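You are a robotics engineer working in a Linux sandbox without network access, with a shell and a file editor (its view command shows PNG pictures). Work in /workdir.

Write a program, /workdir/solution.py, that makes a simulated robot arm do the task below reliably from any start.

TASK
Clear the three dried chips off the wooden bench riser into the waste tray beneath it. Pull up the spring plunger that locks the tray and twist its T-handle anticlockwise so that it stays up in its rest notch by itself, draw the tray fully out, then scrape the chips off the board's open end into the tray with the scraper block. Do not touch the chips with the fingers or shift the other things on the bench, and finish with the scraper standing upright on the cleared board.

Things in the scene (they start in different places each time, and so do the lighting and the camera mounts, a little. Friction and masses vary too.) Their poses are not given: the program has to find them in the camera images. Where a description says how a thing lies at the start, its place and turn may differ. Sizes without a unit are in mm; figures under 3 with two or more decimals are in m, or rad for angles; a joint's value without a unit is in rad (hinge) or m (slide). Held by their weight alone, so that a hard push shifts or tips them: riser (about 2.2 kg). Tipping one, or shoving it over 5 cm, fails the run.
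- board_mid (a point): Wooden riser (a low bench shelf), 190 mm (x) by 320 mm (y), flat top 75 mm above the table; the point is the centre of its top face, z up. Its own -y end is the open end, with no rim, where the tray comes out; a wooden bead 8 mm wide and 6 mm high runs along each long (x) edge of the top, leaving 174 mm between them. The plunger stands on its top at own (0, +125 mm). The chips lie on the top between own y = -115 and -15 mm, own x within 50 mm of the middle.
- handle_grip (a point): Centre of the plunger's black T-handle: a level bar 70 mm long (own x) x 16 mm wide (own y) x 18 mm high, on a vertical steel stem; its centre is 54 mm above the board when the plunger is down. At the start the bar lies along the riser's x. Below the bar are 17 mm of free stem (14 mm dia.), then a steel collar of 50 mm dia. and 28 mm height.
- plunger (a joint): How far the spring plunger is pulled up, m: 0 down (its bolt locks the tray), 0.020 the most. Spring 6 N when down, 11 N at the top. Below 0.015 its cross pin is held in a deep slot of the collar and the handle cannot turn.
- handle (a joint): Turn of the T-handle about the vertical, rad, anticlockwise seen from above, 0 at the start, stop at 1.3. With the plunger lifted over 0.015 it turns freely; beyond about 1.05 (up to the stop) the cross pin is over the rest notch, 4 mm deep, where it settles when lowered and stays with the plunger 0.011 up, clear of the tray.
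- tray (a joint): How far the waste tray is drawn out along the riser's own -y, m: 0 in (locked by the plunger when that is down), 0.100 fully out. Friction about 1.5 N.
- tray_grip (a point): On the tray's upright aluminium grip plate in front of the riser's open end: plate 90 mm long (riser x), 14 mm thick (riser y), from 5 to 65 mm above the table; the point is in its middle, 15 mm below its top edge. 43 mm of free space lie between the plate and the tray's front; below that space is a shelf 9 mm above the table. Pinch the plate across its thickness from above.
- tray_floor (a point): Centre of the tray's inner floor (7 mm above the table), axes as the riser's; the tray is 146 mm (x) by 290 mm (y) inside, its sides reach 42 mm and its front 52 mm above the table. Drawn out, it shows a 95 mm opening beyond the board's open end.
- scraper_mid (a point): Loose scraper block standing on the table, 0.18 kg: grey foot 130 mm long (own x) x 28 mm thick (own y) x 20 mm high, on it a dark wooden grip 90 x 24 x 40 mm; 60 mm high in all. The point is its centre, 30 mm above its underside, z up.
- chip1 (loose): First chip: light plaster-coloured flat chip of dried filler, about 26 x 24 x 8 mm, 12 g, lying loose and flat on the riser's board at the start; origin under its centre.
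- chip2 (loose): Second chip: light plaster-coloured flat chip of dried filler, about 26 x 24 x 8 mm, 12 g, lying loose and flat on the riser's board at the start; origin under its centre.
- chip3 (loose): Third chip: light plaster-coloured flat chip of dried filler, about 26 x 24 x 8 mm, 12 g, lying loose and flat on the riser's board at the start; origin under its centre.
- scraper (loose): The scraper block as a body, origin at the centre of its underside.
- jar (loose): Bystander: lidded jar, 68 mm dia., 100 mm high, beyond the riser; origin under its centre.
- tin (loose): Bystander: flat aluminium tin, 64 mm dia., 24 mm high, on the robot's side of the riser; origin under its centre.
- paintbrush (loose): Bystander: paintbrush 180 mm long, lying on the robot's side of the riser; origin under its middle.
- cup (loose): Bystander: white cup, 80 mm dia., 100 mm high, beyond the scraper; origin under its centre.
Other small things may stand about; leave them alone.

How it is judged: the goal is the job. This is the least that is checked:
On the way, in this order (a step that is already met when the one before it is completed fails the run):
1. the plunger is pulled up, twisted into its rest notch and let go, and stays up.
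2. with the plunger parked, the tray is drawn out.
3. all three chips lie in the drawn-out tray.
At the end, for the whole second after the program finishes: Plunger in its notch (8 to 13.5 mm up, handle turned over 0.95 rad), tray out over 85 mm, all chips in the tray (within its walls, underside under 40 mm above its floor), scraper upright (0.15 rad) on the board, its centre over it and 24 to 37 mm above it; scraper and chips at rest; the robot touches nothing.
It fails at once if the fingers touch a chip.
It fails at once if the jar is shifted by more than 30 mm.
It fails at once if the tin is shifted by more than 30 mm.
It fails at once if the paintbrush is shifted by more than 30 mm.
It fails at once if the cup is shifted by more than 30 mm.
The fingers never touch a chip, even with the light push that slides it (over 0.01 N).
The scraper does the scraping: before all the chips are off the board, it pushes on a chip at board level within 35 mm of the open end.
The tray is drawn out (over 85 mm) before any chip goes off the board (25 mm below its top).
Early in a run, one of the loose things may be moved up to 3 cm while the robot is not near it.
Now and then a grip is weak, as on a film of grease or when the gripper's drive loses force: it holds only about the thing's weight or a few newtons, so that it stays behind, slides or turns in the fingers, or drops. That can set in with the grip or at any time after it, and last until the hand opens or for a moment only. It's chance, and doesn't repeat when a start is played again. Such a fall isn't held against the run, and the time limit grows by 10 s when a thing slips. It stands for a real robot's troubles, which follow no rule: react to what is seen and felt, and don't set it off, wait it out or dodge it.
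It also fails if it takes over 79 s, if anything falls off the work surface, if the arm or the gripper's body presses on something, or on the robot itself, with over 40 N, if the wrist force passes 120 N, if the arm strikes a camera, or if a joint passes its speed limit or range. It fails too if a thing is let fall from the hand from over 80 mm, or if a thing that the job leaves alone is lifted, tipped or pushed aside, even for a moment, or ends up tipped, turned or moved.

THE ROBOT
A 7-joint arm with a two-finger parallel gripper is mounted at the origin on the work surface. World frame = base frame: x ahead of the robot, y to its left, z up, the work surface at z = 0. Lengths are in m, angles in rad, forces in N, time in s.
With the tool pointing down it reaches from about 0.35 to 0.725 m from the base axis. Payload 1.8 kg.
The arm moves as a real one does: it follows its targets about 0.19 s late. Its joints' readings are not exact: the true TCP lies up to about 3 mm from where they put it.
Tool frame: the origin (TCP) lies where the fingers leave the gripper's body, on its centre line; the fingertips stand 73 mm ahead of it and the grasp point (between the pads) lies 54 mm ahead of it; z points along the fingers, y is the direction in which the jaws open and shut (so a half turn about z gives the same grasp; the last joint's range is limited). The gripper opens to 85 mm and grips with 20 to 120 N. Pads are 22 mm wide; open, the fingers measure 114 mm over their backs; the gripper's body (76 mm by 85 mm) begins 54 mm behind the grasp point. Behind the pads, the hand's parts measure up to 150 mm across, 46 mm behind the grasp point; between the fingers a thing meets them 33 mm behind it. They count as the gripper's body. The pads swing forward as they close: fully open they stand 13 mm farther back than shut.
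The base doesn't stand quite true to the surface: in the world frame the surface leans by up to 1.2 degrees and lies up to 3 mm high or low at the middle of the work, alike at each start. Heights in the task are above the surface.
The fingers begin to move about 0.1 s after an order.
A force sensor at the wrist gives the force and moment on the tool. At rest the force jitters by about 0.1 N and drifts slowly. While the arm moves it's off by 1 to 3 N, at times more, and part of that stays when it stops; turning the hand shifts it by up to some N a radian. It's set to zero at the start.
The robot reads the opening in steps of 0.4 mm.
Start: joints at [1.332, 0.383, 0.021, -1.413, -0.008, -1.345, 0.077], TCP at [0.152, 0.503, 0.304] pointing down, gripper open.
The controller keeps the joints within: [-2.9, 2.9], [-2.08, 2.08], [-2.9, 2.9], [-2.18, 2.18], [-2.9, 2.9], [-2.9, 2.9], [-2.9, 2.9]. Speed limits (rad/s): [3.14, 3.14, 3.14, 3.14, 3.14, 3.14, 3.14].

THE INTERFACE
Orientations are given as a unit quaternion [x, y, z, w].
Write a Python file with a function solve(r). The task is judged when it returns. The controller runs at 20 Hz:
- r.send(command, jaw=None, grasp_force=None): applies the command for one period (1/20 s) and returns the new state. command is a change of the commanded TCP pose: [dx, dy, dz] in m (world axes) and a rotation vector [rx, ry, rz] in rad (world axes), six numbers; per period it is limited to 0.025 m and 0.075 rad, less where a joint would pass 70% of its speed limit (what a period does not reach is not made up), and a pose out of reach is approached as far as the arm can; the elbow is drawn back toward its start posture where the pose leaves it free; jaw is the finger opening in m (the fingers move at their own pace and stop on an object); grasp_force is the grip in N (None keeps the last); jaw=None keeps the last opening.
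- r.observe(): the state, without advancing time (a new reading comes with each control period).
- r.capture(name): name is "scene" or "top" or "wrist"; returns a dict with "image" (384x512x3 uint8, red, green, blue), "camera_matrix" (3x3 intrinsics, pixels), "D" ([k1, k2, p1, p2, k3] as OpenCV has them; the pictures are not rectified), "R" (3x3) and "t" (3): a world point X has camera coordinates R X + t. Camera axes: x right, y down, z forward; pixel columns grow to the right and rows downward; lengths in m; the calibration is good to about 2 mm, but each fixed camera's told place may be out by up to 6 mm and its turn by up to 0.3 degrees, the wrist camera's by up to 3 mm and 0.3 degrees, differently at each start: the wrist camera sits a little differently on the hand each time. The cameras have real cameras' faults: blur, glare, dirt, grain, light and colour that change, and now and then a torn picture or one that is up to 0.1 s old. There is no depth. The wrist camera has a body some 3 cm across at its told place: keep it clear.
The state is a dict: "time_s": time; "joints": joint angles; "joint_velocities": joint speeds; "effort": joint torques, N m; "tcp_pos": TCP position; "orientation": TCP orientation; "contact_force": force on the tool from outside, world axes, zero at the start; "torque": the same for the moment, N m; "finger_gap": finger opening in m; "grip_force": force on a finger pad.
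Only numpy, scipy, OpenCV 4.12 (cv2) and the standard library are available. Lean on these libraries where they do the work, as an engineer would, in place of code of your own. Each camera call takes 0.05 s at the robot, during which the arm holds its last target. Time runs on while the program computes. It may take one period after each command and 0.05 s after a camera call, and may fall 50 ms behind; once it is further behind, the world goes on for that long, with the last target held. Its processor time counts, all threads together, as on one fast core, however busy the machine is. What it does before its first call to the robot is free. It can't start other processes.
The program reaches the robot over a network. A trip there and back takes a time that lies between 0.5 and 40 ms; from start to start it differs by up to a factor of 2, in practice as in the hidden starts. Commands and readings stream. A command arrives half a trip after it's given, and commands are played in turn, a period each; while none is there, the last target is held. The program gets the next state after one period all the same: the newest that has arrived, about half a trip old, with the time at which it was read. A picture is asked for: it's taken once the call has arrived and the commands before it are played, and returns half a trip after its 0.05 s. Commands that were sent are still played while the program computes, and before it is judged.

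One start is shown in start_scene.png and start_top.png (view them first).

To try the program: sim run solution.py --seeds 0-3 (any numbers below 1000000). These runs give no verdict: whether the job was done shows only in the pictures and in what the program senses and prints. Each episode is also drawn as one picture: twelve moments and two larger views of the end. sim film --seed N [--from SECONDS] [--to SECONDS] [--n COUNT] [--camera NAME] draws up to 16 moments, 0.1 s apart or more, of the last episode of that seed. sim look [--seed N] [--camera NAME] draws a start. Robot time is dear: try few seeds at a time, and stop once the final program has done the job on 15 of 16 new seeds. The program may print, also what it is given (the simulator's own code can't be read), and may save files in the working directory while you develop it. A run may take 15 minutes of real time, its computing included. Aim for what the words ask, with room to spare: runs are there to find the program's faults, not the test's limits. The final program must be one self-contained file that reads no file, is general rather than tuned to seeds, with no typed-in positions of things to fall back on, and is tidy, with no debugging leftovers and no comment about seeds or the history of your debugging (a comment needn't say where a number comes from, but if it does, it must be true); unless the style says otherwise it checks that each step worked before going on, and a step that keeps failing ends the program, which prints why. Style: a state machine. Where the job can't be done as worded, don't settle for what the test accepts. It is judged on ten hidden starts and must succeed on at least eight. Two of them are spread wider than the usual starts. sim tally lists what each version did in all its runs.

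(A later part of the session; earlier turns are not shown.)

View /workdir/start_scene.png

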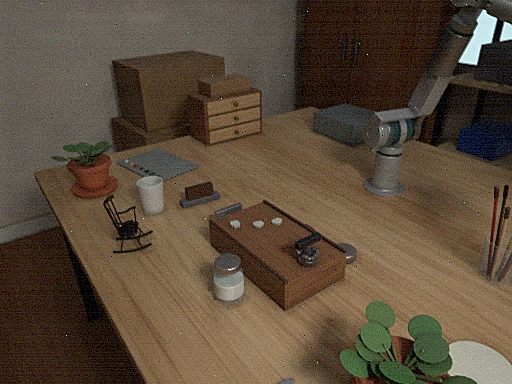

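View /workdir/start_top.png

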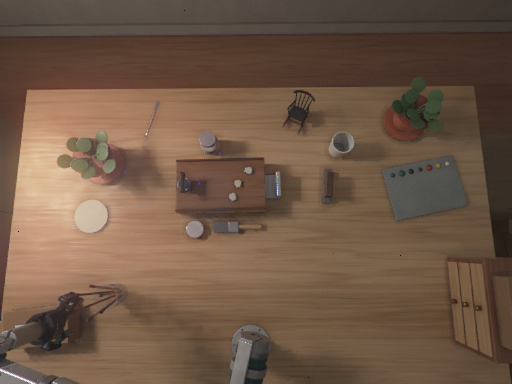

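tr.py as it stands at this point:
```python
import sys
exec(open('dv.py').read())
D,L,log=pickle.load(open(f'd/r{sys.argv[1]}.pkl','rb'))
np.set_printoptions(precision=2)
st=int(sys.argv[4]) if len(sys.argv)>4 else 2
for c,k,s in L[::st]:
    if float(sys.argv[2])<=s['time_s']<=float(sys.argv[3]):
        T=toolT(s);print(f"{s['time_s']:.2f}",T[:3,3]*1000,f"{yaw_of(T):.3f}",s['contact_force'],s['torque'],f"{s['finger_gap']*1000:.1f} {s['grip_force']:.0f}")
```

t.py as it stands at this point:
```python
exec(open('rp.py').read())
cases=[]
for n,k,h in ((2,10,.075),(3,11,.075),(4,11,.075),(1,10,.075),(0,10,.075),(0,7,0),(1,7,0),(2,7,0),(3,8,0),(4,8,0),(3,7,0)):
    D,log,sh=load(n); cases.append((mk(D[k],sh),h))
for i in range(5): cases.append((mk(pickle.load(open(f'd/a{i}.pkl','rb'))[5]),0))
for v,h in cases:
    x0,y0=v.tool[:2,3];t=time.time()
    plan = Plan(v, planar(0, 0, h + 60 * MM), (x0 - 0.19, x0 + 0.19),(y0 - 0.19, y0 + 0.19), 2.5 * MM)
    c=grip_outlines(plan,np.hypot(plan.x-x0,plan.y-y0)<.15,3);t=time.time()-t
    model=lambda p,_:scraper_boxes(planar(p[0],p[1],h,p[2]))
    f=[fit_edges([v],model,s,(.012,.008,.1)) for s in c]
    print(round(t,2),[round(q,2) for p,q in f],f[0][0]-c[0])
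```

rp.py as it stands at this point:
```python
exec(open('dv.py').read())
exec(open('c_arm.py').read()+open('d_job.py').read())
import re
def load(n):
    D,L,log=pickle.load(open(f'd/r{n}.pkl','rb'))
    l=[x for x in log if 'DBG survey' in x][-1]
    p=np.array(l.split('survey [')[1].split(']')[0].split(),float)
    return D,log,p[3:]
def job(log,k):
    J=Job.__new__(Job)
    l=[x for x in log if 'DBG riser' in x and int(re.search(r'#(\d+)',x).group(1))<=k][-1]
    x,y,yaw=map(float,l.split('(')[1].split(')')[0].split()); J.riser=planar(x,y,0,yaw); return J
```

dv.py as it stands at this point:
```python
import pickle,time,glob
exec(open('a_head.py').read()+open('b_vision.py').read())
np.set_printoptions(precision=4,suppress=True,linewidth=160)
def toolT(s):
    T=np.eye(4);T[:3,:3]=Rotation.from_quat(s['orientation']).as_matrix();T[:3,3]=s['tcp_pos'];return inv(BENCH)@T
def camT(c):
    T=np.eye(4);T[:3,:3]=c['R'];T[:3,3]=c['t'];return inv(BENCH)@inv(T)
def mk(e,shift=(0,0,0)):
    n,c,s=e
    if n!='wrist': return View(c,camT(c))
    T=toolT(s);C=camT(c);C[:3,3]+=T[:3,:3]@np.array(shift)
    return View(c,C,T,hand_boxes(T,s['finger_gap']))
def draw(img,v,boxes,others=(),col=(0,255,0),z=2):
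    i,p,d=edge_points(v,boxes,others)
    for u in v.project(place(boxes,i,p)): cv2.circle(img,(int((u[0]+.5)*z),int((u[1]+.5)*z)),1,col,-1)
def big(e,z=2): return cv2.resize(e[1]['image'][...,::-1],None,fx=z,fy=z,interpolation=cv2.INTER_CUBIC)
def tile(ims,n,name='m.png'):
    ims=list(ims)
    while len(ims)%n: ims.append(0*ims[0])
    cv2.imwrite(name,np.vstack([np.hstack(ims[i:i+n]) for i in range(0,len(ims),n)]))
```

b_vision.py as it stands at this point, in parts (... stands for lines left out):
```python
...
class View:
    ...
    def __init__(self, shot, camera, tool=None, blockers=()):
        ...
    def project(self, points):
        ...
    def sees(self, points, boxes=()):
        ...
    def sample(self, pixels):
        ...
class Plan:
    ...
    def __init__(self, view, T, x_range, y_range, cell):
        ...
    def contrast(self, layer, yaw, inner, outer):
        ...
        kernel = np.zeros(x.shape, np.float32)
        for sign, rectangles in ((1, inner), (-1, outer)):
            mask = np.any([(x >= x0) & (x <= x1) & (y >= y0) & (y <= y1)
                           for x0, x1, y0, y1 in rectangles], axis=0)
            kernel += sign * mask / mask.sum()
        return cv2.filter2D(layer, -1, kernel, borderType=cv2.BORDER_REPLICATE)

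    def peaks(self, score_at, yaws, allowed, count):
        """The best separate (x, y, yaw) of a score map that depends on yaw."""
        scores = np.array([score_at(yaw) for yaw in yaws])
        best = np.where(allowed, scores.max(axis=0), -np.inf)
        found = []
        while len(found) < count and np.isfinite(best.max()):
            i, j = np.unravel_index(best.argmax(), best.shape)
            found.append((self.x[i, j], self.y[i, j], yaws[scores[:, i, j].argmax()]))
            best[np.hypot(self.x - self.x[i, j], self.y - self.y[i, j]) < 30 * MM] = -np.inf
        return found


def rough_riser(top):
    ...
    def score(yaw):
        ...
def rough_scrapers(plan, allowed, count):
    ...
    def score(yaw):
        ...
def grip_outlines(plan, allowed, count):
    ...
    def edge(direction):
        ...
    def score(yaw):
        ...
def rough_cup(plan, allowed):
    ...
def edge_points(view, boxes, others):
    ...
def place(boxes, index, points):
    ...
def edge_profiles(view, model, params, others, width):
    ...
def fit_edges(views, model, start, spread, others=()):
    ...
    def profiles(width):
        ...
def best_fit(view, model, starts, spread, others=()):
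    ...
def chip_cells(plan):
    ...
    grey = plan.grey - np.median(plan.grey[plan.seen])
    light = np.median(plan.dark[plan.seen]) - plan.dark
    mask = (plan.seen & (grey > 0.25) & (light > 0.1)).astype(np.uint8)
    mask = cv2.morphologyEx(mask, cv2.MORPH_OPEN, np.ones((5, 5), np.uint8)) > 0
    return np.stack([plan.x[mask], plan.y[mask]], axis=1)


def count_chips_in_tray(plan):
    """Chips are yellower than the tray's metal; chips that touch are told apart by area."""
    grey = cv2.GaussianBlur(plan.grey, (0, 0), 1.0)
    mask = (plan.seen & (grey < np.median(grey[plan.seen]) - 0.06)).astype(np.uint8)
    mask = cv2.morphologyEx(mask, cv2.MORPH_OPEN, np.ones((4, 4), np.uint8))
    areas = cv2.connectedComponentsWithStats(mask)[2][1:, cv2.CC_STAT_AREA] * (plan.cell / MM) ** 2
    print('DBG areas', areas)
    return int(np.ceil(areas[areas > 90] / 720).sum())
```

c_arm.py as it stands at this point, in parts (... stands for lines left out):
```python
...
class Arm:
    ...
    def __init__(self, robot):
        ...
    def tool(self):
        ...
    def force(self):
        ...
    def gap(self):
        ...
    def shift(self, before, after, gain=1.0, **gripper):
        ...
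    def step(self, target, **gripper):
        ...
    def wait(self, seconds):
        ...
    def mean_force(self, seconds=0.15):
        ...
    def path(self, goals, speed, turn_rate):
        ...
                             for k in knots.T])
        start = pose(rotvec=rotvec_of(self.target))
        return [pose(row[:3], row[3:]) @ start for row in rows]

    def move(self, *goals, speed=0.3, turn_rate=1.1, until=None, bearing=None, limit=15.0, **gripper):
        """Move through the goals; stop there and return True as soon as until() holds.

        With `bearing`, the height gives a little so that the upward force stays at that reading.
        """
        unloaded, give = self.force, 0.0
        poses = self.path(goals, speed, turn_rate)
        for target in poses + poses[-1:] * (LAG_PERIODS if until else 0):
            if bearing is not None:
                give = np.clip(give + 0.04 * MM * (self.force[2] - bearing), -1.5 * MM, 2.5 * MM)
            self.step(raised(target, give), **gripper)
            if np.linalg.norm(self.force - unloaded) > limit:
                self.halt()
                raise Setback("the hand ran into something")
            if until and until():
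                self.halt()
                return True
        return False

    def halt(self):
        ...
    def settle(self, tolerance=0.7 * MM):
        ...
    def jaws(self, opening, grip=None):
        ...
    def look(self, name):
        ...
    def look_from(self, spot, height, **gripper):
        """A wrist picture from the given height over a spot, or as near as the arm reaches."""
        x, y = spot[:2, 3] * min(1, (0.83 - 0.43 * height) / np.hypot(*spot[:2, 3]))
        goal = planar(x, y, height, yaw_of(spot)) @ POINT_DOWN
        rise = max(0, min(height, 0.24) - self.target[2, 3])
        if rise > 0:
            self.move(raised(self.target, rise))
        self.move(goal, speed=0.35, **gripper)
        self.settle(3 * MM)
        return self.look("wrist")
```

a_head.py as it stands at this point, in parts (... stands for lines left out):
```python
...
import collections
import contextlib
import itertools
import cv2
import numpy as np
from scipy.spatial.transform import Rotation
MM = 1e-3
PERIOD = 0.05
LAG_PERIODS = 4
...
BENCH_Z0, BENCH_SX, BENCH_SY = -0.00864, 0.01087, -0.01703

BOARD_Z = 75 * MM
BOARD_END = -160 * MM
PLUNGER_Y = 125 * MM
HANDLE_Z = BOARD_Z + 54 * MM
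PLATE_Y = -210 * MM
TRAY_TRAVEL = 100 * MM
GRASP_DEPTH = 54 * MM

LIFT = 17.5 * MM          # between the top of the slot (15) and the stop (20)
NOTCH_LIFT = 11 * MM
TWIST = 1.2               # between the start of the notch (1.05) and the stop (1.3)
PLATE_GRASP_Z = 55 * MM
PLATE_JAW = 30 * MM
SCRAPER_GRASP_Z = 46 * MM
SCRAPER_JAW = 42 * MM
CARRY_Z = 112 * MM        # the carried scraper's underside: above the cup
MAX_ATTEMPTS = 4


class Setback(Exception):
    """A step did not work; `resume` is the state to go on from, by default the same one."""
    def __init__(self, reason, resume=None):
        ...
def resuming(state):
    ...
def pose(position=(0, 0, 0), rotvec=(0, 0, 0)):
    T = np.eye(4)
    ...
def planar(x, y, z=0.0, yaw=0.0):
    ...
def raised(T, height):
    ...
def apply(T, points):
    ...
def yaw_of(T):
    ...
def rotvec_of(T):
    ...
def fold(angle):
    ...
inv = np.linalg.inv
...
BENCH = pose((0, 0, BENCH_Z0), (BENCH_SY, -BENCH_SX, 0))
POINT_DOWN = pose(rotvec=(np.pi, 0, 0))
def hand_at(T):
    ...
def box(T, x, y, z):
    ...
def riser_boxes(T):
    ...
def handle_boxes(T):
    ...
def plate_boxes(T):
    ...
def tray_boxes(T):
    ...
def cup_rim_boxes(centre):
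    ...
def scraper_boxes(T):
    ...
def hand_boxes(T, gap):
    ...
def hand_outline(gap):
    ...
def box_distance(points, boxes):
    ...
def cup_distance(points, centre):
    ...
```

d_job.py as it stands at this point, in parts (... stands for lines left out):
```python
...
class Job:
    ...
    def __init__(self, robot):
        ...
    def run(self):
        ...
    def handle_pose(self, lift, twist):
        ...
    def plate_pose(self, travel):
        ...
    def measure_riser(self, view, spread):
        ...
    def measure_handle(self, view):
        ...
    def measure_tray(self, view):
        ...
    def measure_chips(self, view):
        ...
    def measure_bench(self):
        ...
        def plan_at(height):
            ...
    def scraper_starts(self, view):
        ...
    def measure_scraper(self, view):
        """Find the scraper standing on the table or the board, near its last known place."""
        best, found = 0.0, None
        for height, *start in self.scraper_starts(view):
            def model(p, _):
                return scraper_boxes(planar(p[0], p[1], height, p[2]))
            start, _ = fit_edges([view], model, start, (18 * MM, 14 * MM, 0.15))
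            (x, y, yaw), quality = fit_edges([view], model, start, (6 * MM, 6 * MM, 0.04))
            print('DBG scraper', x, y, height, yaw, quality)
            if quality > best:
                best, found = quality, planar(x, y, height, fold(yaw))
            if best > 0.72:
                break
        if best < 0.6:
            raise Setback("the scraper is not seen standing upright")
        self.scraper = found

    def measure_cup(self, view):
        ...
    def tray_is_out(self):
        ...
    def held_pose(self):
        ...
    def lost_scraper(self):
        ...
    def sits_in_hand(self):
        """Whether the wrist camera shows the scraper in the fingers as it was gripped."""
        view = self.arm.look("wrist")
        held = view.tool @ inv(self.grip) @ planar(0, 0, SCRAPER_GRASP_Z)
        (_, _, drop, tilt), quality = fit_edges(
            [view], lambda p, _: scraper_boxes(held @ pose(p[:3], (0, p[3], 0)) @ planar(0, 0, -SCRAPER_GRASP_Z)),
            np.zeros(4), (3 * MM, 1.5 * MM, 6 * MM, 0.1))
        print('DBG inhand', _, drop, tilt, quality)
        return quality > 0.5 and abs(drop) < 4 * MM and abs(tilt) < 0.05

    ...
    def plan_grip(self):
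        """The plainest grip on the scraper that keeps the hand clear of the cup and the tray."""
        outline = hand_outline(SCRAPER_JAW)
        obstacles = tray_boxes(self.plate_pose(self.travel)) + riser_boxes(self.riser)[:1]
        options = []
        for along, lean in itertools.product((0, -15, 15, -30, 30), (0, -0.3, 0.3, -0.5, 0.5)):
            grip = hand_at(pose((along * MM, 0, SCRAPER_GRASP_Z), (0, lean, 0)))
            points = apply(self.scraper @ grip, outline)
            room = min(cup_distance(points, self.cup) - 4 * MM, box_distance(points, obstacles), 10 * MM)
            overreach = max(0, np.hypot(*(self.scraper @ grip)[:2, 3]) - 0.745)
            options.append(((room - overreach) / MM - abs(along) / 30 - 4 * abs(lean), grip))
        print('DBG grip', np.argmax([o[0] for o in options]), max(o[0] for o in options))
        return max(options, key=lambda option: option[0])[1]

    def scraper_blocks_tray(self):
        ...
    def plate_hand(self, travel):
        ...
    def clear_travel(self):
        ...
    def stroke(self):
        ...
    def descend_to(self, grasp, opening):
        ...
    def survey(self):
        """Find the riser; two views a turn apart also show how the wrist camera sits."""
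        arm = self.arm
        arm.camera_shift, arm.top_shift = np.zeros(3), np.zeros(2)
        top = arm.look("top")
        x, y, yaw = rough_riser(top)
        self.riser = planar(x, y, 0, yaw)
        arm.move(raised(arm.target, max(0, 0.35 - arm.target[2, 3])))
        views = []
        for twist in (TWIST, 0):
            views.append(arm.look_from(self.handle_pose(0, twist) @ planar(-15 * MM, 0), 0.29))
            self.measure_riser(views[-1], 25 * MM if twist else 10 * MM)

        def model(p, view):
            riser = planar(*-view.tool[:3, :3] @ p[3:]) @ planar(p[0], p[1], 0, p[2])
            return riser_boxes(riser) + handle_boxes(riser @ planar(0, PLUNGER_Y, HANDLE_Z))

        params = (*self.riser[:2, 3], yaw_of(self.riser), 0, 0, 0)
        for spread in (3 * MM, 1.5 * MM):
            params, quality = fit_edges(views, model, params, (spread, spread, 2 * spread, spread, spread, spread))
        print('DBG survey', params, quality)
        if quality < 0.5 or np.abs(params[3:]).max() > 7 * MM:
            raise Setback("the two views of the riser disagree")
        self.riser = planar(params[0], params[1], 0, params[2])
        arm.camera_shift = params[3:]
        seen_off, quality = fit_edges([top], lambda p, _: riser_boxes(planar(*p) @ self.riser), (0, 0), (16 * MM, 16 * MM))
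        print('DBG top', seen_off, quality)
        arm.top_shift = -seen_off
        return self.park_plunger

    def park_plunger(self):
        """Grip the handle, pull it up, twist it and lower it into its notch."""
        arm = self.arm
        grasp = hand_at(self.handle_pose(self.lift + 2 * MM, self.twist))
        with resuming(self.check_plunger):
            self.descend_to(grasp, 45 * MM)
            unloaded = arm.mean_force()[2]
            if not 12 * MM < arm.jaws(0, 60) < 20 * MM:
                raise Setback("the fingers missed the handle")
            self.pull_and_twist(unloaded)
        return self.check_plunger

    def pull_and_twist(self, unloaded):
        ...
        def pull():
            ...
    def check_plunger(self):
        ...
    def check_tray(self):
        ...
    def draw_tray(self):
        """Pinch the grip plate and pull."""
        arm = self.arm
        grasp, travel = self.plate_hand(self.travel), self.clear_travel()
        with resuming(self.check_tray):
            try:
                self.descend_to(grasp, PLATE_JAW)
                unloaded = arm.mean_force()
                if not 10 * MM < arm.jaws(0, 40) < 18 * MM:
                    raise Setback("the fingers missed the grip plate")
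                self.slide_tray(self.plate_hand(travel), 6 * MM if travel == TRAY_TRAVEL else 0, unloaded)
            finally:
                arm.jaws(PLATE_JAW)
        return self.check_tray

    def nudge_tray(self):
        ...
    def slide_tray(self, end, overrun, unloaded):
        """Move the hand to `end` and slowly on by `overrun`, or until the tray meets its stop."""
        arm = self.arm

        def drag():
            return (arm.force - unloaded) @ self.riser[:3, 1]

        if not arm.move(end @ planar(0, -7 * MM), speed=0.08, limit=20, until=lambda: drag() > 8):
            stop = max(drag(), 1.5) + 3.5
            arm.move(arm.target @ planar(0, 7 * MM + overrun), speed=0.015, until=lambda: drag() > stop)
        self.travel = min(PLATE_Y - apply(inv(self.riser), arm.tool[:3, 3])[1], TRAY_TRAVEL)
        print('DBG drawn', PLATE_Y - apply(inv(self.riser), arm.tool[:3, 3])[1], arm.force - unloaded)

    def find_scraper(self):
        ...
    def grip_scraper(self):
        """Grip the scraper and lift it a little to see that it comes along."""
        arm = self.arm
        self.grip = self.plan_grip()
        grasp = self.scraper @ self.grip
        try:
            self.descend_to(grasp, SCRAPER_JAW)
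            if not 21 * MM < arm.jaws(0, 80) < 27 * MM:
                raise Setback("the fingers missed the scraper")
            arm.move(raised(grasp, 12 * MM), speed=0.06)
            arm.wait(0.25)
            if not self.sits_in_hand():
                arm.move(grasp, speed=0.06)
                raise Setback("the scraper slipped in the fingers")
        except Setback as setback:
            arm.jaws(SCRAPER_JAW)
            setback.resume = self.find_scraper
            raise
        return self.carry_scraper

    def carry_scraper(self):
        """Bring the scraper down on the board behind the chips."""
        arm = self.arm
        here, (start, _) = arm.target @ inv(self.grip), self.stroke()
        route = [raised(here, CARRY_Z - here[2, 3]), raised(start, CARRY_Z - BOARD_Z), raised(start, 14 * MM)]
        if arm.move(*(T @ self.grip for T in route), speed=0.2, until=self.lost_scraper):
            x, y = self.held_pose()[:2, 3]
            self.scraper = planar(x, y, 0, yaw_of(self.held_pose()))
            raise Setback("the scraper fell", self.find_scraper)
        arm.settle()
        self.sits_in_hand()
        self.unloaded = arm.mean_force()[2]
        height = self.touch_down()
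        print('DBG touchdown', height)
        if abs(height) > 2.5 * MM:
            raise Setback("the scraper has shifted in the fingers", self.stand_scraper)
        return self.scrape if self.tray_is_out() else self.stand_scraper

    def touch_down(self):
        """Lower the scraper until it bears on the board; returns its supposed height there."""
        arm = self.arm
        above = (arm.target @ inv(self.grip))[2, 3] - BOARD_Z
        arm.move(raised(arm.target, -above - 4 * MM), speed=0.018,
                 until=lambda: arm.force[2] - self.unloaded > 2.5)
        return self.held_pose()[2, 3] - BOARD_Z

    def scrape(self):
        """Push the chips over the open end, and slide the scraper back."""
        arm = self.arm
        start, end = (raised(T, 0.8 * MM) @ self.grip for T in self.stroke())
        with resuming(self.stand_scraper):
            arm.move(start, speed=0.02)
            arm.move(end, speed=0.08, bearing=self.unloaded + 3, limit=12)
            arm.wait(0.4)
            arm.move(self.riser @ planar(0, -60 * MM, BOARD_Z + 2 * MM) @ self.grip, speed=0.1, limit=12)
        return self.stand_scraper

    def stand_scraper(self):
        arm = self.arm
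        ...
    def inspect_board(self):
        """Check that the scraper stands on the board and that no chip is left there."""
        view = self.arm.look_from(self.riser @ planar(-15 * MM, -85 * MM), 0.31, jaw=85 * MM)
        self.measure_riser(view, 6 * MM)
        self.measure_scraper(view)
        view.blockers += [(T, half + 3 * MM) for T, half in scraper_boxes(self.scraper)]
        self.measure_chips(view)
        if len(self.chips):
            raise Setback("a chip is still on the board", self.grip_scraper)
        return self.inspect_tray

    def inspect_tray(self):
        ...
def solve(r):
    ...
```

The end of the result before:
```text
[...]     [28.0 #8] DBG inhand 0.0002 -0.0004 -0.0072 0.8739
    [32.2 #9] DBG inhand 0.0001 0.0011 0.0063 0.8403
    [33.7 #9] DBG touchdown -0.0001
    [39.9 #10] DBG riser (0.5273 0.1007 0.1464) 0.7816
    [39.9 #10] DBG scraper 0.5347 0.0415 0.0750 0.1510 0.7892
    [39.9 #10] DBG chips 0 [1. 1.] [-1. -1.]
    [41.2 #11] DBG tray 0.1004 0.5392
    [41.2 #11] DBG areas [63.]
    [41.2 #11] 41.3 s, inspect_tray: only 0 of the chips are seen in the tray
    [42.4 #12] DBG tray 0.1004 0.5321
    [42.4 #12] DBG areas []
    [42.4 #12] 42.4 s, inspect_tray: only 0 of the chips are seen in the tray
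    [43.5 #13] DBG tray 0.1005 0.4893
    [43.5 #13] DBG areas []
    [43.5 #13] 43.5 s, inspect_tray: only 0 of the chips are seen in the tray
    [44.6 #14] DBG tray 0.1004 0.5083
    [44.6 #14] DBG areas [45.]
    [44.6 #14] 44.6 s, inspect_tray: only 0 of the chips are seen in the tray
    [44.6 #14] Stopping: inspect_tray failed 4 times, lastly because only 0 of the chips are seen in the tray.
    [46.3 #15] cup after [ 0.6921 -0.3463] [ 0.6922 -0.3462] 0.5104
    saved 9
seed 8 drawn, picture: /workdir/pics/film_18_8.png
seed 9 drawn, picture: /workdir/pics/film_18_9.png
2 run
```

```bash
cd /workdir; python3 tr.py 5 25.5 30.2 2; echo; python3 tr.py 9 18.6 22 3; python3 - <<'E'
exec(open('dv.py').read())
ims=[]
for n,ks in ((5,[8,10,14,15]),(6,[12,14,15,16]),(7,[8,16]),(8,[10,11]),(9,[11])):
    D,L,log=pickle.load(open(f'd/r{n}.pkl','rb')); ims+=[big(D[k],1) for k in ks]
tile(ims,4)
E
```

View /workdir/m.png

```text
25.52 [ 654.57 -268.46  209.53] 0.212 [ 2.22 -2.76 -0.91] [ 0.01 -0.18  0.09] 42.2 0
25.62 [ 668.65 -264.4   194.79] 0.241 [ 1.35 -3.06 -0.74] [ 0.   -0.27  0.12] 42.2 0
25.72 [ 677.63 -256.49  184.61] 0.269 [ 1.59 -2.67 -1.04] [ 0.04 -0.29  0.1 ] 42.2 0
25.82 [ 680.66 -250.42  177.11] 0.283 [ 2.28 -0.65 -0.83] [ 0.16 -0.32  0.07] 42.2 0
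25.92 [ 679.41 -252.57  173.03] 0.276 [ 1.37 -1.64 -0.73] [ 0.13 -0.27  0.06] 42.2 0
26.02 [ 677.68 -256.51  166.8 ] 0.264 [ 1.06 -3.32  0.6 ] [-0.02 -0.26  0.13] 42.2 0
26.12 [ 676.47 -259.88  156.59] 0.259 [ 0.91 -4.14 -0.32] [-0.05 -0.25  0.14] 42.2 0
26.22 [ 677.18 -257.55  147.08] 0.263 [ 1.56 -1.91 -0.48] [ 0.06 -0.29  0.08] 42.2 0
26.32 [ 677.22 -257.23  137.33] 0.263 [ 1.   -1.67 -1.07] [ 0.06 -0.27  0.08] 42.2 0
26.42 [ 676.9  -257.64  127.85] 0.262 [ 1.27 -1.91 -0.99] [ 0.07 -0.29  0.09] 42.2 0
26.52 [ 676.6  -257.68  120.21] 0.262 [ 1.15 -2.29 -0.75] [ 0.07 -0.29  0.09] 42.2 0
26.62 [ 676.06 -258.55  116.08] 0.260 [ 1.07 -1.74 -0.83] [ 0.07 -0.28  0.09] 42.2 0
26.72 [ 675.45 -260.53  115.09] 0.256 [ 1.33 -2.43 -0.32] [ 0.05 -0.27  0.11] 42.2 0
26.82 [ 675.41 -260.01  114.67] 0.257 [ 1.35 -2.11 -0.41] [ 0.06 -0.28  0.11] 42.2 0
26.92 [ 675.37 -258.96  114.61] 0.260 [ 0.33 -2.33 -1.17] [ 0.08 -0.23  0.09] 42.2 0
27.02 [ 678.19 -258.98  116.99] 0.264 [ 1.37 -2.88  0.08] [ 0.02 -0.28  0.12] 42.2 0
27.12 [ 680.25 -256.64  115.69] 0.272 [ 1.36 -1.81 -0.64] [ 0.1  -0.28  0.09] 42.2 0
27.22 [ 681.12 -255.99  114.56] 0.275 [ 1.12 -2.3  -0.5 ] [ 0.09 -0.28  0.08] 42.2 0
27.32 [ 681.55 -256.11  113.55] 0.276 [ 0.99 -2.37  0.26] [ 0.06 -0.28  0.09] 42.2 0
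27.42 [ 682.3  -254.05  110.48] 0.281 [ 1.07 -1.6  -1.02] [ 0.11 -0.3   0.08] 42.2 0
27.52 [ 682.65 -253.27  109.12] 0.283 [ 1.22 -2.13 -0.7 ] [ 0.09 -0.3   0.1 ] 42.2 0
27.62 [ 682.4  -254.01  108.35] 0.283 [ 1.55 -2.2  -0.9 ] [ 0.09 -0.32  0.08] 42.2 0
27.72 [ 681.39 -255.85  106.98] 0.280 [ 0.78 -2.89 -0.6 ] [ 0.05 -0.28  0.1 ] 42.2 0
27.82 [ 681.29 -254.08  104.55] 0.283 [ 1.14 -1.87 -0.7 ] [ 0.12 -0.31  0.09] 42.2 0
27.92 [ 680.88 -254.6   103.81] 0.282 [ 1.1  -2.31 -0.69] [ 0.09 -0.31  0.07] 42.2 0
28.02 [ 680.36 -256.35  103.72] 0.279 [ 1.21 -2.8  -0.41] [ 0.04 -0.29  0.11] 42.2 0
28.12 [ 680.37 -256.24  103.7 ] 0.276 [ 1.   -2.56  0.03] [-0.01 -0.3   0.12] 28.8 0
28.22 [ 680.42 -255.84  104.14] 0.279 [ 1.53 -2.45  0.9 ] [ 0.04 -0.25  0.1 ] 22.5 81
28.32 [ 680.43 -255.71  104.13] 0.279 [ 1.74 -2.84  1.09] [-0.02 -0.31  0.14] 22.5 81
28.42 [ 680.46 -255.62  104.1 ] 0.281 [ 1.12 -3.13 -0.35] [-0.03 -0.32  0.17] 22.5 81
28.52 [ 680.95 -253.08  104.74] 0.288 [ 1.14 -2.48 -3.33] [ 0.18 -0.57  0.09] 22.5 80
28.62 [ 681.4  -251.85  108.46] 0.289 [ 1.4  -2.07 -3.39] [ 0.19 -0.55  0.07] 22.5 80
28.72 [ 681.34 -252.66  112.19] 0.286 [ 0.98 -2.18 -3.09] [ 0.17 -0.53  0.09] 22.5 80
28.82 [ 680.91 -253.81  113.61] 0.284 [ 1.25 -2.22 -2.92] [ 0.14 -0.53  0.09] 22.5 80
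28.97 [ 680.72 -254.31  114.61] 0.283 [ 0.98 -2.11 -2.96] [ 0.18 -0.53  0.07] 22.5 80
29.07 [ 680.55 -254.65  114.67] 0.281 [ 0.85 -1.7  -3.11] [ 0.21 -0.5   0.08] 22.5 80
29.17 [ 680.64 -254.95  110.56] 0.280 [ 1.3  -2.88 -2.74] [ 0.08 -0.51  0.12] 22.5 80
29.27 [ 680.83 -252.26  104.04] 0.285 [0.86 0.21 1.7 ] [ 0.33 -0.4  -0.02] 22.5 81
29.37 [ 681.05 -252.98  104.05] 0.285 [ 0.68 -1.79  0.11] [ 0.17 -0.32  0.08] 22.5 81
29.47 [ 680.49 -254.72  103.31] 0.279 [ 1.28 -2.4  -0.48] [ 0.09 -0.3   0.1 ] 35.9 0
29.57 [ 679.98 -256.32  103.57] 0.276 [ 1.1  -2.57 -0.33] [ 0.05 -0.29  0.1 ] 42.2 0
29.67 [ 679.79 -255.89  103.14] 0.279 [ 1.2  -1.83 -1.24] [ 0.1  -0.31  0.09] 42.2 0
29.77 [ 679.87 -256.19  104.03] 0.280 [ 0.47 -2.53 -1.56] [ 0.08 -0.3   0.1 ] 42.2 0
29.87 [ 680.92 -256.22  111.3 ] 0.280 [ 1.04 -2.26 -0.41] [ 0.07 -0.29  0.1 ] 42.2 0
29.97 [ 681.34 -255.    118.47] 0.282 [ 1.54 -1.44  0.33] [ 0.13 -0.29  0.08] 42.2 0
30.07 [ 681.06 -250.88  120.57] 0.292 [ 1.27 -1.09 -3.11] [ 0.2  -0.41  0.05] 42.2 0
30.17 [ 679.2  -250.48  134.7 ] 0.293 [ 1.06 -1.6  -2.33] [ 0.14 -0.35  0.07] 42.2 0

18.62 [ 556.07 -105.5   108.04] 0.144 [-1.36 -1.52  0.26] [ 0.02 -0.03  0.04] 29.9 0
18.77 [ 556.05 -105.98  107.82] 0.141 [-0.96 -2.19  1.48] [ 0.11 -0.08  0.02] 13.4 43
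18.93 [ 556.08 -105.98  107.79] 0.142 [-1.45 -1.92  3.17] [ 0.12  0.   -0.03] 13.4 43
19.07 [ 556.09 -106.2   107.76] 0.142 [-1.31  0.03  5.03] [ 0.17 -0.05 -0.04] 13.4 44
19.23 [ 556.53 -109.45  107.88] 0.145 [-1.89  0.68 -1.11] [-0.03 -0.06 -0.23] 13.4 43
19.38 [ 558.29 -122.74  107.93] 0.144 [-1.04  0.75 -3.68] [ 0.13 -0.04 -0.18] 13.4 42
19.52 [ 560.24 -136.48  107.95] 0.143 [-0.93  0.84 -4.64] [ 0.24 -0.05 -0.1 ] 13.4 42
19.68 [ 562.02 -149.35  107.97] 0.143 [-1.08  0.86 -5.36] [ 0.29 -0.08 -0.09] 13.4 42
19.82 [ 563.71 -161.6   107.97] 0.143 [-1.03  1.01 -5.9 ] [ 0.32 -0.09 -0.07] 13.4 42
19.98 [ 565.37 -173.62  108.  ] 0.143 [-1.64  0.96 -6.64] [ 0.32 -0.12 -0.07] 13.4 42
20.12 [ 567.04 -185.6   108.02] 0.143 [-1.46  0.73 -7.83] [ 0.36 -0.07 -0.07] 13.4 42
20.27 [ 568.14 -193.9   108.11] 0.142 [-1.02 -0.04 -8.46] [ 0.38 -0.09 -0.04] 13.4 42
20.43 [ 568.51 -196.12  108.3 ] 0.143 [-1.71  0.03 -8.39] [ 0.33 -0.   -0.07] 13.4 42
20.57 [ 569.37 -196.36  108.5 ] 0.145 [-1.67  0.28 -8.53] [ 0.31  0.05 -0.06] 13.4 42
20.73 [ 569.67 -198.41  108.59] 0.145 [-1.69  0.24 -8.6 ] [ 0.32  0.08 -0.07] 13.4 42
20.88 [ 569.96 -200.85  108.68] 0.145 [-1.75  0.16 -8.26] [ 0.34  0.1  -0.03] 13.4 42
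21.02 [ 570.29 -203.17  108.67] 0.145 [-1.62 -0.06 -8.57] [ 0.33  0.11 -0.04] 13.4 42
21.18 [ 570.64 -205.13  108.64] 0.144 [-2.04  0.8  -8.97] [0.36 0.12 0.01] 13.4 42
21.32 [ 571.21 -205.45  108.17] 0.145 [-2.03  2.1  -9.45] [0.41 0.15 0.03] 13.4 42
21.48 [ 571.6  -206.42  108.31] 0.145 [-2.05  2.49 -9.32] [0.5  0.14 0.04] 13.4 42
21.62 [ 571.41 -207.9   108.49] 0.144 [-1.91  2.21 -9.16] [0.51 0.17 0.04] 13.4 42
21.77 [ 572.42 -214.71  111.18] 0.147 [-1.4  -1.    0.32] [ 0.15 -0.02  0.05] 29.9 0
21.93 [ 572.12 -215.06  110.88] 0.142 [-1.11 -0.49  0.48] [ 0.13 -0.06  0.02] 29.9 0
```

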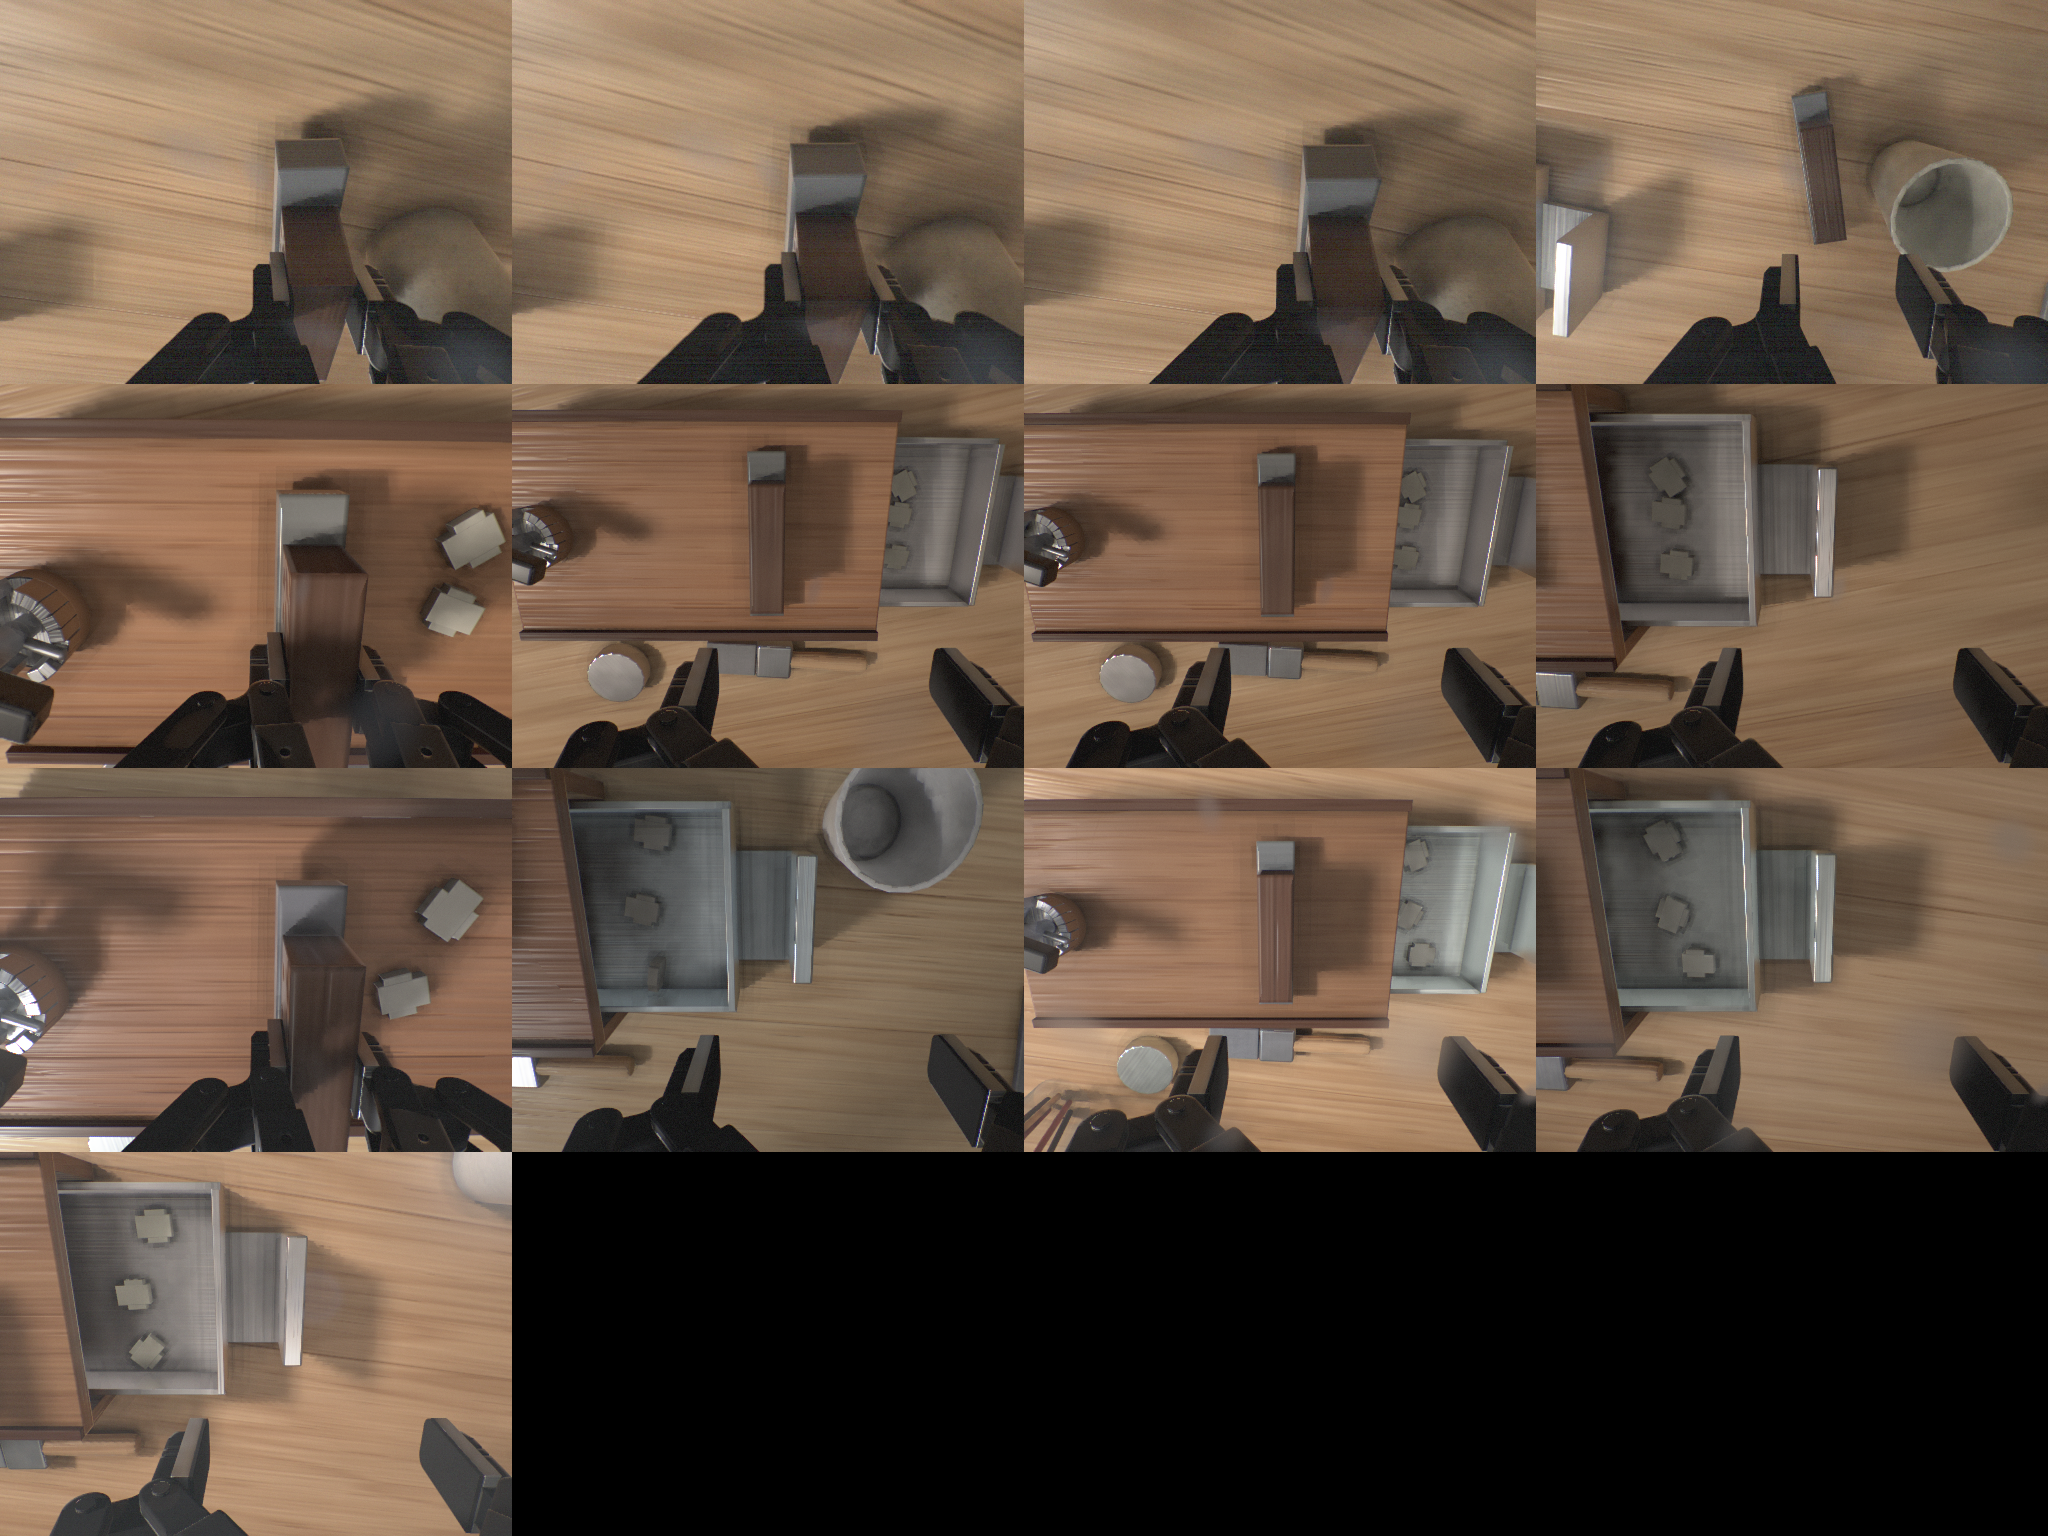

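```bash
cd /workdir; cat > t.py <<'E'
exec(open('rp.py').read())
from scipy.optimize import least_squares
S=[l[2] for n in (0,5) for l in pickle.load(open(f'd/r{n}.pkl','rb'))[1][::25]]
def fk(q,p):
    T=planar(0,0,0,q[0])@planar(p[4],p[5],p[0])@pose(rotvec=(0,q[1],0))@planar(0,p[6],p[1],q[2])@pose(rotvec=(0,-q[3],0))@planar(0,p[7],p[2],q[4])@pose(rotvec=(0,-q[5],0))@planar(0,p[8],p[3],q[6])
    return T
r=least_squares(lambda p:np.concatenate([fk(s['joints'],p)[:3,3]-s['tcp_pos'] for s in S]+[1e-3*(p-[.3,.4,.4,.2,0,0,0,0,0])]),[.3,.4,.4,.2,0,0,0,0,0]);print(r.x,np.abs(r.fun).max())
for n,t in ((5,28),(1,26.3)):
    s=[l[2] for l in pickle.load(open(f'd/r{n}.pkl','rb'))[1] if l[2]['time_s']>t][0];print(s['joints'])
from scipy import ndimage
ims=[]
for n,k in ((1,11),(4,15),(6,16),(7,16),(8,11),(9,11)):
    D,log,sh=load(n); J=job(log,k); v=mk(D[k],sh)
    pl=Plan(v,J.riser@planar(0,0,.012),(-.072,.072),(-.253,-.13),.0015)
    fs=[]
    for f,g in ((pl.grey,1200),(pl.red,2000),(pl.dark,400)):
        f=cv2.GaussianBlur(f,(0,0),1)
        bg=ndimage.median_filter(f,size=(1,45),mode='reflect')
        fs.append((f-bg)*g+128)
    fs.append(np.abs(np.gradient(pl.dark,axis=1))*3000)
    ims.append(cv2.resize(np.clip(np.vstack(fs),0,255).astype(np.uint8),None,fx=3,fy=3))
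tile(ims,6)
E
python3 t.py
```

View /workdir/m.png

```text
[ 0.2136  0.4412  0.3666  0.2364  0.      0.0304  0.0304 -0.0576 -0.0397] 8.635997360708195e-05
[-0.3333  1.2893  0.6449 -0.3129 -0.8361 -1.9697 -0.4724]
[-0.2973  1.1916  0.1287 -0.516  -0.2731 -1.6894 -0.4784]
```

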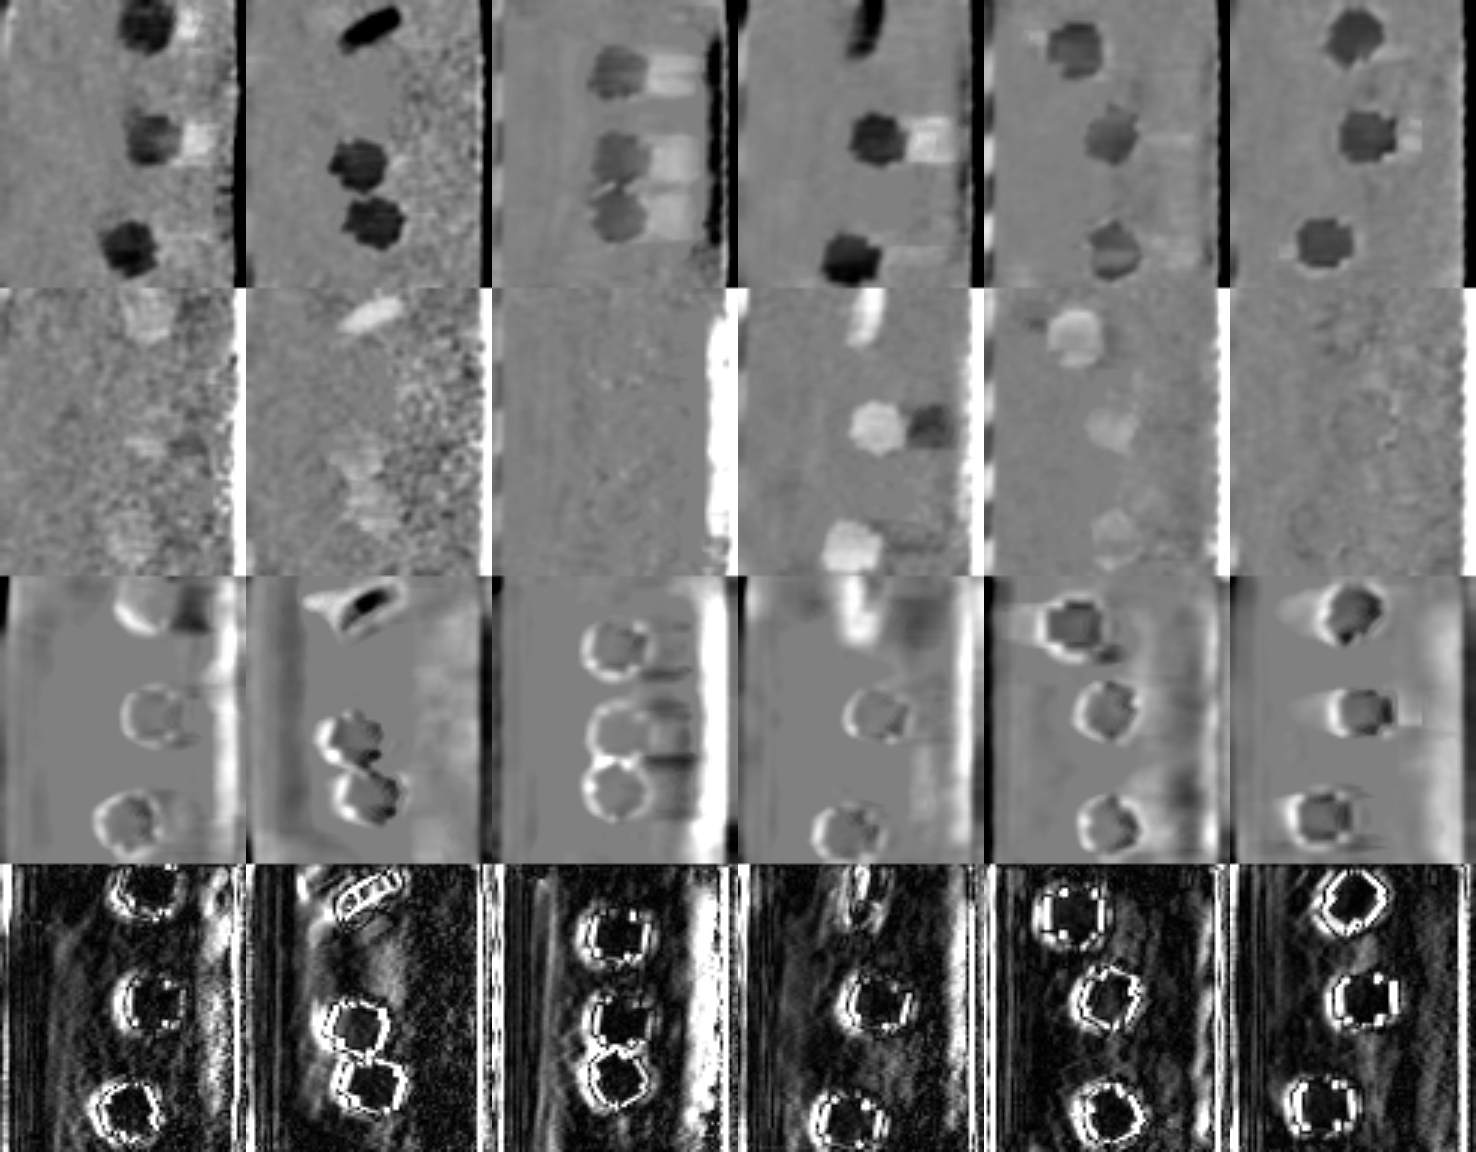

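```bash
cd /workdir; python3 - <<'E'
s=open('b_vision.py').read()
s=s.replace('''    def peaks(self, score_at, yaws, allowed, count):''','''    def peaks(self, score_at, yaws, allowed, count, apart=30 * MM, least=-np.inf):''')
s=s.replace("np.isfinite(best.max())","best.max() > least").replace("< 30 * MM] = -np.inf","< apart] = -np.inf")
a=s.index("def count_chips_in_tray")
s=s[:a]+'''def count_chips_in_tray(plan):
    """How many spots on the tray's floor are yellower than the metal before and behind them."""
    def score(yaw):
        return np.minimum(*(plan.contrast(-plan.grey, yaw, [(-5, 5, -6, 6)], [(-8, 8, side * 21 - 3, side * 21 + 3)])
                            for side in (-1, 1)))

    allowed = cv2.erode(plan.seen.astype(np.uint8), np.ones((5, 5), np.uint8)) > 0
    spots = plan.peaks(score, [0], allowed, 3, apart=20 * MM, least=0.015)
    print('DBG spots', [(x, y, score(0)[(plan.x == x) & (plan.y == y)][0]) for x, y, _ in plan.peaks(score, [0], allowed, 4, apart=20 * MM)])
    return len(spots)


'''
open('b_vision.py','w').write(s)

s=open('c_arm.py').read()
s=s.replace("With `bearing`, the height gives a little so that the upward force stays at that reading.","With `bearing`, the height gives like a spring about that reading of the upward force.")
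s=s.replace("give = np.clip(give + 0.04 * MM * (self.force[2] - bearing), -1.5 * MM, 2.5 * MM)","give += 0.25 * (np.clip(0.2 * (self.force[2] - bearing), -2.5, 2.5) * MM - give)")
s=s.replace('''        x, y = spot[:2, 3] * min(1, (0.83 - 0.43 * height) / np.hypot(*spot[:2, 3]))
        goal = planar(x, y, height, yaw_of(spot)) @ POINT_DOWN
''','''        goal = planar(*spot[:2, 3], height, yaw_of(spot)) @ POINT_DOWN
        goal[:2, 3] *= 1 - overreach(goal) / np.hypot(*goal[:2, 3])
''')
open('c_arm.py','w').write(s)

s=open('a_head.py').read()
s=s.replace('''def box(T''','''def overreach(tool):
    """How much farther out a tool pose puts the wrist than the arm reaches with some bend left."""
    x, y, z = apply(tool, (0, 0, -WRIST_LENGTH))
    return max(0.0, np.hypot(x, y) - np.sqrt(WRIST_REACH ** 2 - (z - SHOULDER_Z) ** 2))


def box(T''')
s=s.replace("GRASP_DEPTH = 54 * MM\n","\nGRASP_DEPTH = 54 * MM\nSHOULDER_Z, WRIST_LENGTH, WRIST_REACH = 0.215, 0.236, 0.775\n").replace("SCRAPER_JAW = 42","SCRAPER_JAW = 38")
open('a_head.py','w').write(s)

s=open('d_job.py').read()
s=s.replace("(0, -15, 15, -30, 30), (0, -0.3, 0.3, -0.5, 0.5))","(0, -16, 16, -32, 32), (0, -0.25, 0.25, -0.5, 0.5, -0.7))")
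s=s.replace("            overreach = max(0, np.hypot(*(self.scraper @ grip)[:2, 3]) - 0.745)\n            options.append(((room - overreach) / MM","            stretch = max(overreach(place @ grip) for place in (self.scraper, self.stroke()[0]))\n            options.append(((room - stretch) / MM")
s=s.replace(", limit=20, until=lambda: drag() > 8",", bearing=unloaded[2] + 5, limit=20,\n                        until=lambda: drag() > 8").replace("6 * MM if travel","5 * MM if travel")
s=s.replace("abs(tilt) < 0.05","abs(tilt) < 0.09").replace("arm.jaws(0, 80)","arm.jaws(0, 100)")
s=s.replace("if best > 0.72","if best > 0.68").replace("planar(-15 * MM, -85 * MM), 0.31","planar(-15 * MM, -110 * MM), 0.31")
a=s.index("    def carry_scraper");b=s.index("    def scrape(self)")
s=s[:a]+'''    def carry_scraper(self):
        """Bring the scraper down on the board behind the chips."""
        arm = self.arm
        here, (start, _) = arm.target @ inv(self.grip), self.stroke()
        route = [raised(start, 12 * MM)]
        if np.linalg.norm(here[:2, 3] - start[:2, 3]) > 10 * MM:
            height = max(CARRY_Z, here[2, 3] + 20 * MM)
            route = [raised(T, height - T[2, 3]) for T in (here, start)]
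        if arm.move(*(T @ self.grip for T in route), speed=0.2, until=self.lost_scraper):
            x, y = self.held_pose()[:2, 3]
            self.scraper = planar(x, y, 0, yaw_of(self.held_pose()))
            raise Setback("the scraper fell", self.find_scraper)
        arm.wait(0.15)
        self.unloaded = arm.mean_force()[2]
        if not self.sits_in_hand():
            raise Setback("the scraper has shifted in the fingers", self.stand_scraper)
        arm.move(raised(start, 7 * MM) @ self.grip, speed=0.08)
        height = self.touch_down()
        print('DBG touchdown', height)
        if abs(height) > 3 * MM:
            raise Setback("the scraper does not meet the board as it should", self.stand_scraper)
        self.scraping = self.tray_is_out()
        return self.scrape if self.tray_is_out() else self.stand_scraper

    def touch_down(self):
        """Lower the scraper until it bears on the board; returns its supposed height there."""
        arm = self.arm
        arm.wait(0.2)
        above = (arm.target @ inv(self.grip))[2, 3] - BOARD_Z
        arm.move(raised(arm.target, -above - 4 * MM), speed=0.018,
                 until=lambda: arm.force[2] - self.unloaded > 3)
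        return self.held_pose()[2, 3] - BOARD_Z

'''.replace("        self.scraping = self.tray_is_out()\n","")+s[b:]
s=s.replace('''        arm = self.arm
        arm.wait(0.2)
        self.touch_down()
''','''        arm = self.arm
        self.touch_down()
''')
s=s.replace('''            raise Setback("a chip is still on the board", self.grip_scraper)''','''            raise Setback("there are still chips on the board", self.grip_scraper)''')
open('d_job.py','w').write(s)
E
cat > t.py <<'E'
exec(open('rp.py').read())
np.set_printoptions(legacy='1.25')
for n,k in ((1,11),(4,15),(6,16),(7,16),(8,11),(9,11)):
    D,log,sh=load(n); J=job(log,k); v=mk(D[k],sh)
    v.blockers += tray_boxes(J.plate_pose(.1)) + [box(J.riser, (-95, 95), (-163, 0), (60, 81))]
    print(count_chips_in_tray(Plan(v, raised(J.riser, 12 * MM), (-72 * MM, 72 * MM),(-253 * MM, -125 * MM), 1.5 * MM)))
D,log,sh=load(5); J=job(log,7); J.scraper=planar(.6319,-.2738,0,.2479);J.cup=np.array([.6334,-.3475]);J.travel=.1;J.chips=np.array([[-.05,-.1],[.05,-.02]])
g=J.plan_grip();print(g,cup_distance(apply(J.scraper@g,hand_outline(SCRAPER_JAW)),J.cup),overreach(J.scraper@g))
E
python3 t.py | sed -E 's/([0-9]\.[0-9]{3})[0-9]+/\1/g'
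```

```text
DBG spots [(0.057, -0.191, 0.101), (-0.056, -0.182, 0.097), (-0.008, -0.177, 0.084), (0.037, -0.186, 0.025)]
3
DBG spots [(-0.06, -0.188, 0.135), (0.037, -0.192, 0.094), (0.015, -0.198, 0.093), (-0.020, -0.159, 0.032)]
3
DBG spots [(-0.029, -0.192, 0.052), (0.010, -0.185, 0.048), (0.030, -0.192, 0.042), (0.064, -0.228, 0.014)]
3
DBG spots [(0.064, -0.198, 0.116), (-0.069, -0.186, 0.100), (-0.005, -0.185, 0.087), (-0.049, -0.191, 0.070)]
3
DBG spots [(-0.055, -0.209, 0.061), (0.001, -0.186, 0.049), (0.066, -0.189, 0.038), (0.045, -0.189, 0.038)]
3
DBG spots [(-0.055, -0.194, 0.063), (0.055, -0.207, 0.063), (-0.002, -0.188, 0.061), (-0.026, -0.182, 0.012)]
3
DBG grip 26 -7.295
[[ 0.968  0.     -0.247  0.045]
 [ 0.     -1.     -0.      0.    ]
 [-0.247  0.     -0.968  0.098]
 [ 0.      0.      0.      1.    ]] 0.005 0.006
```

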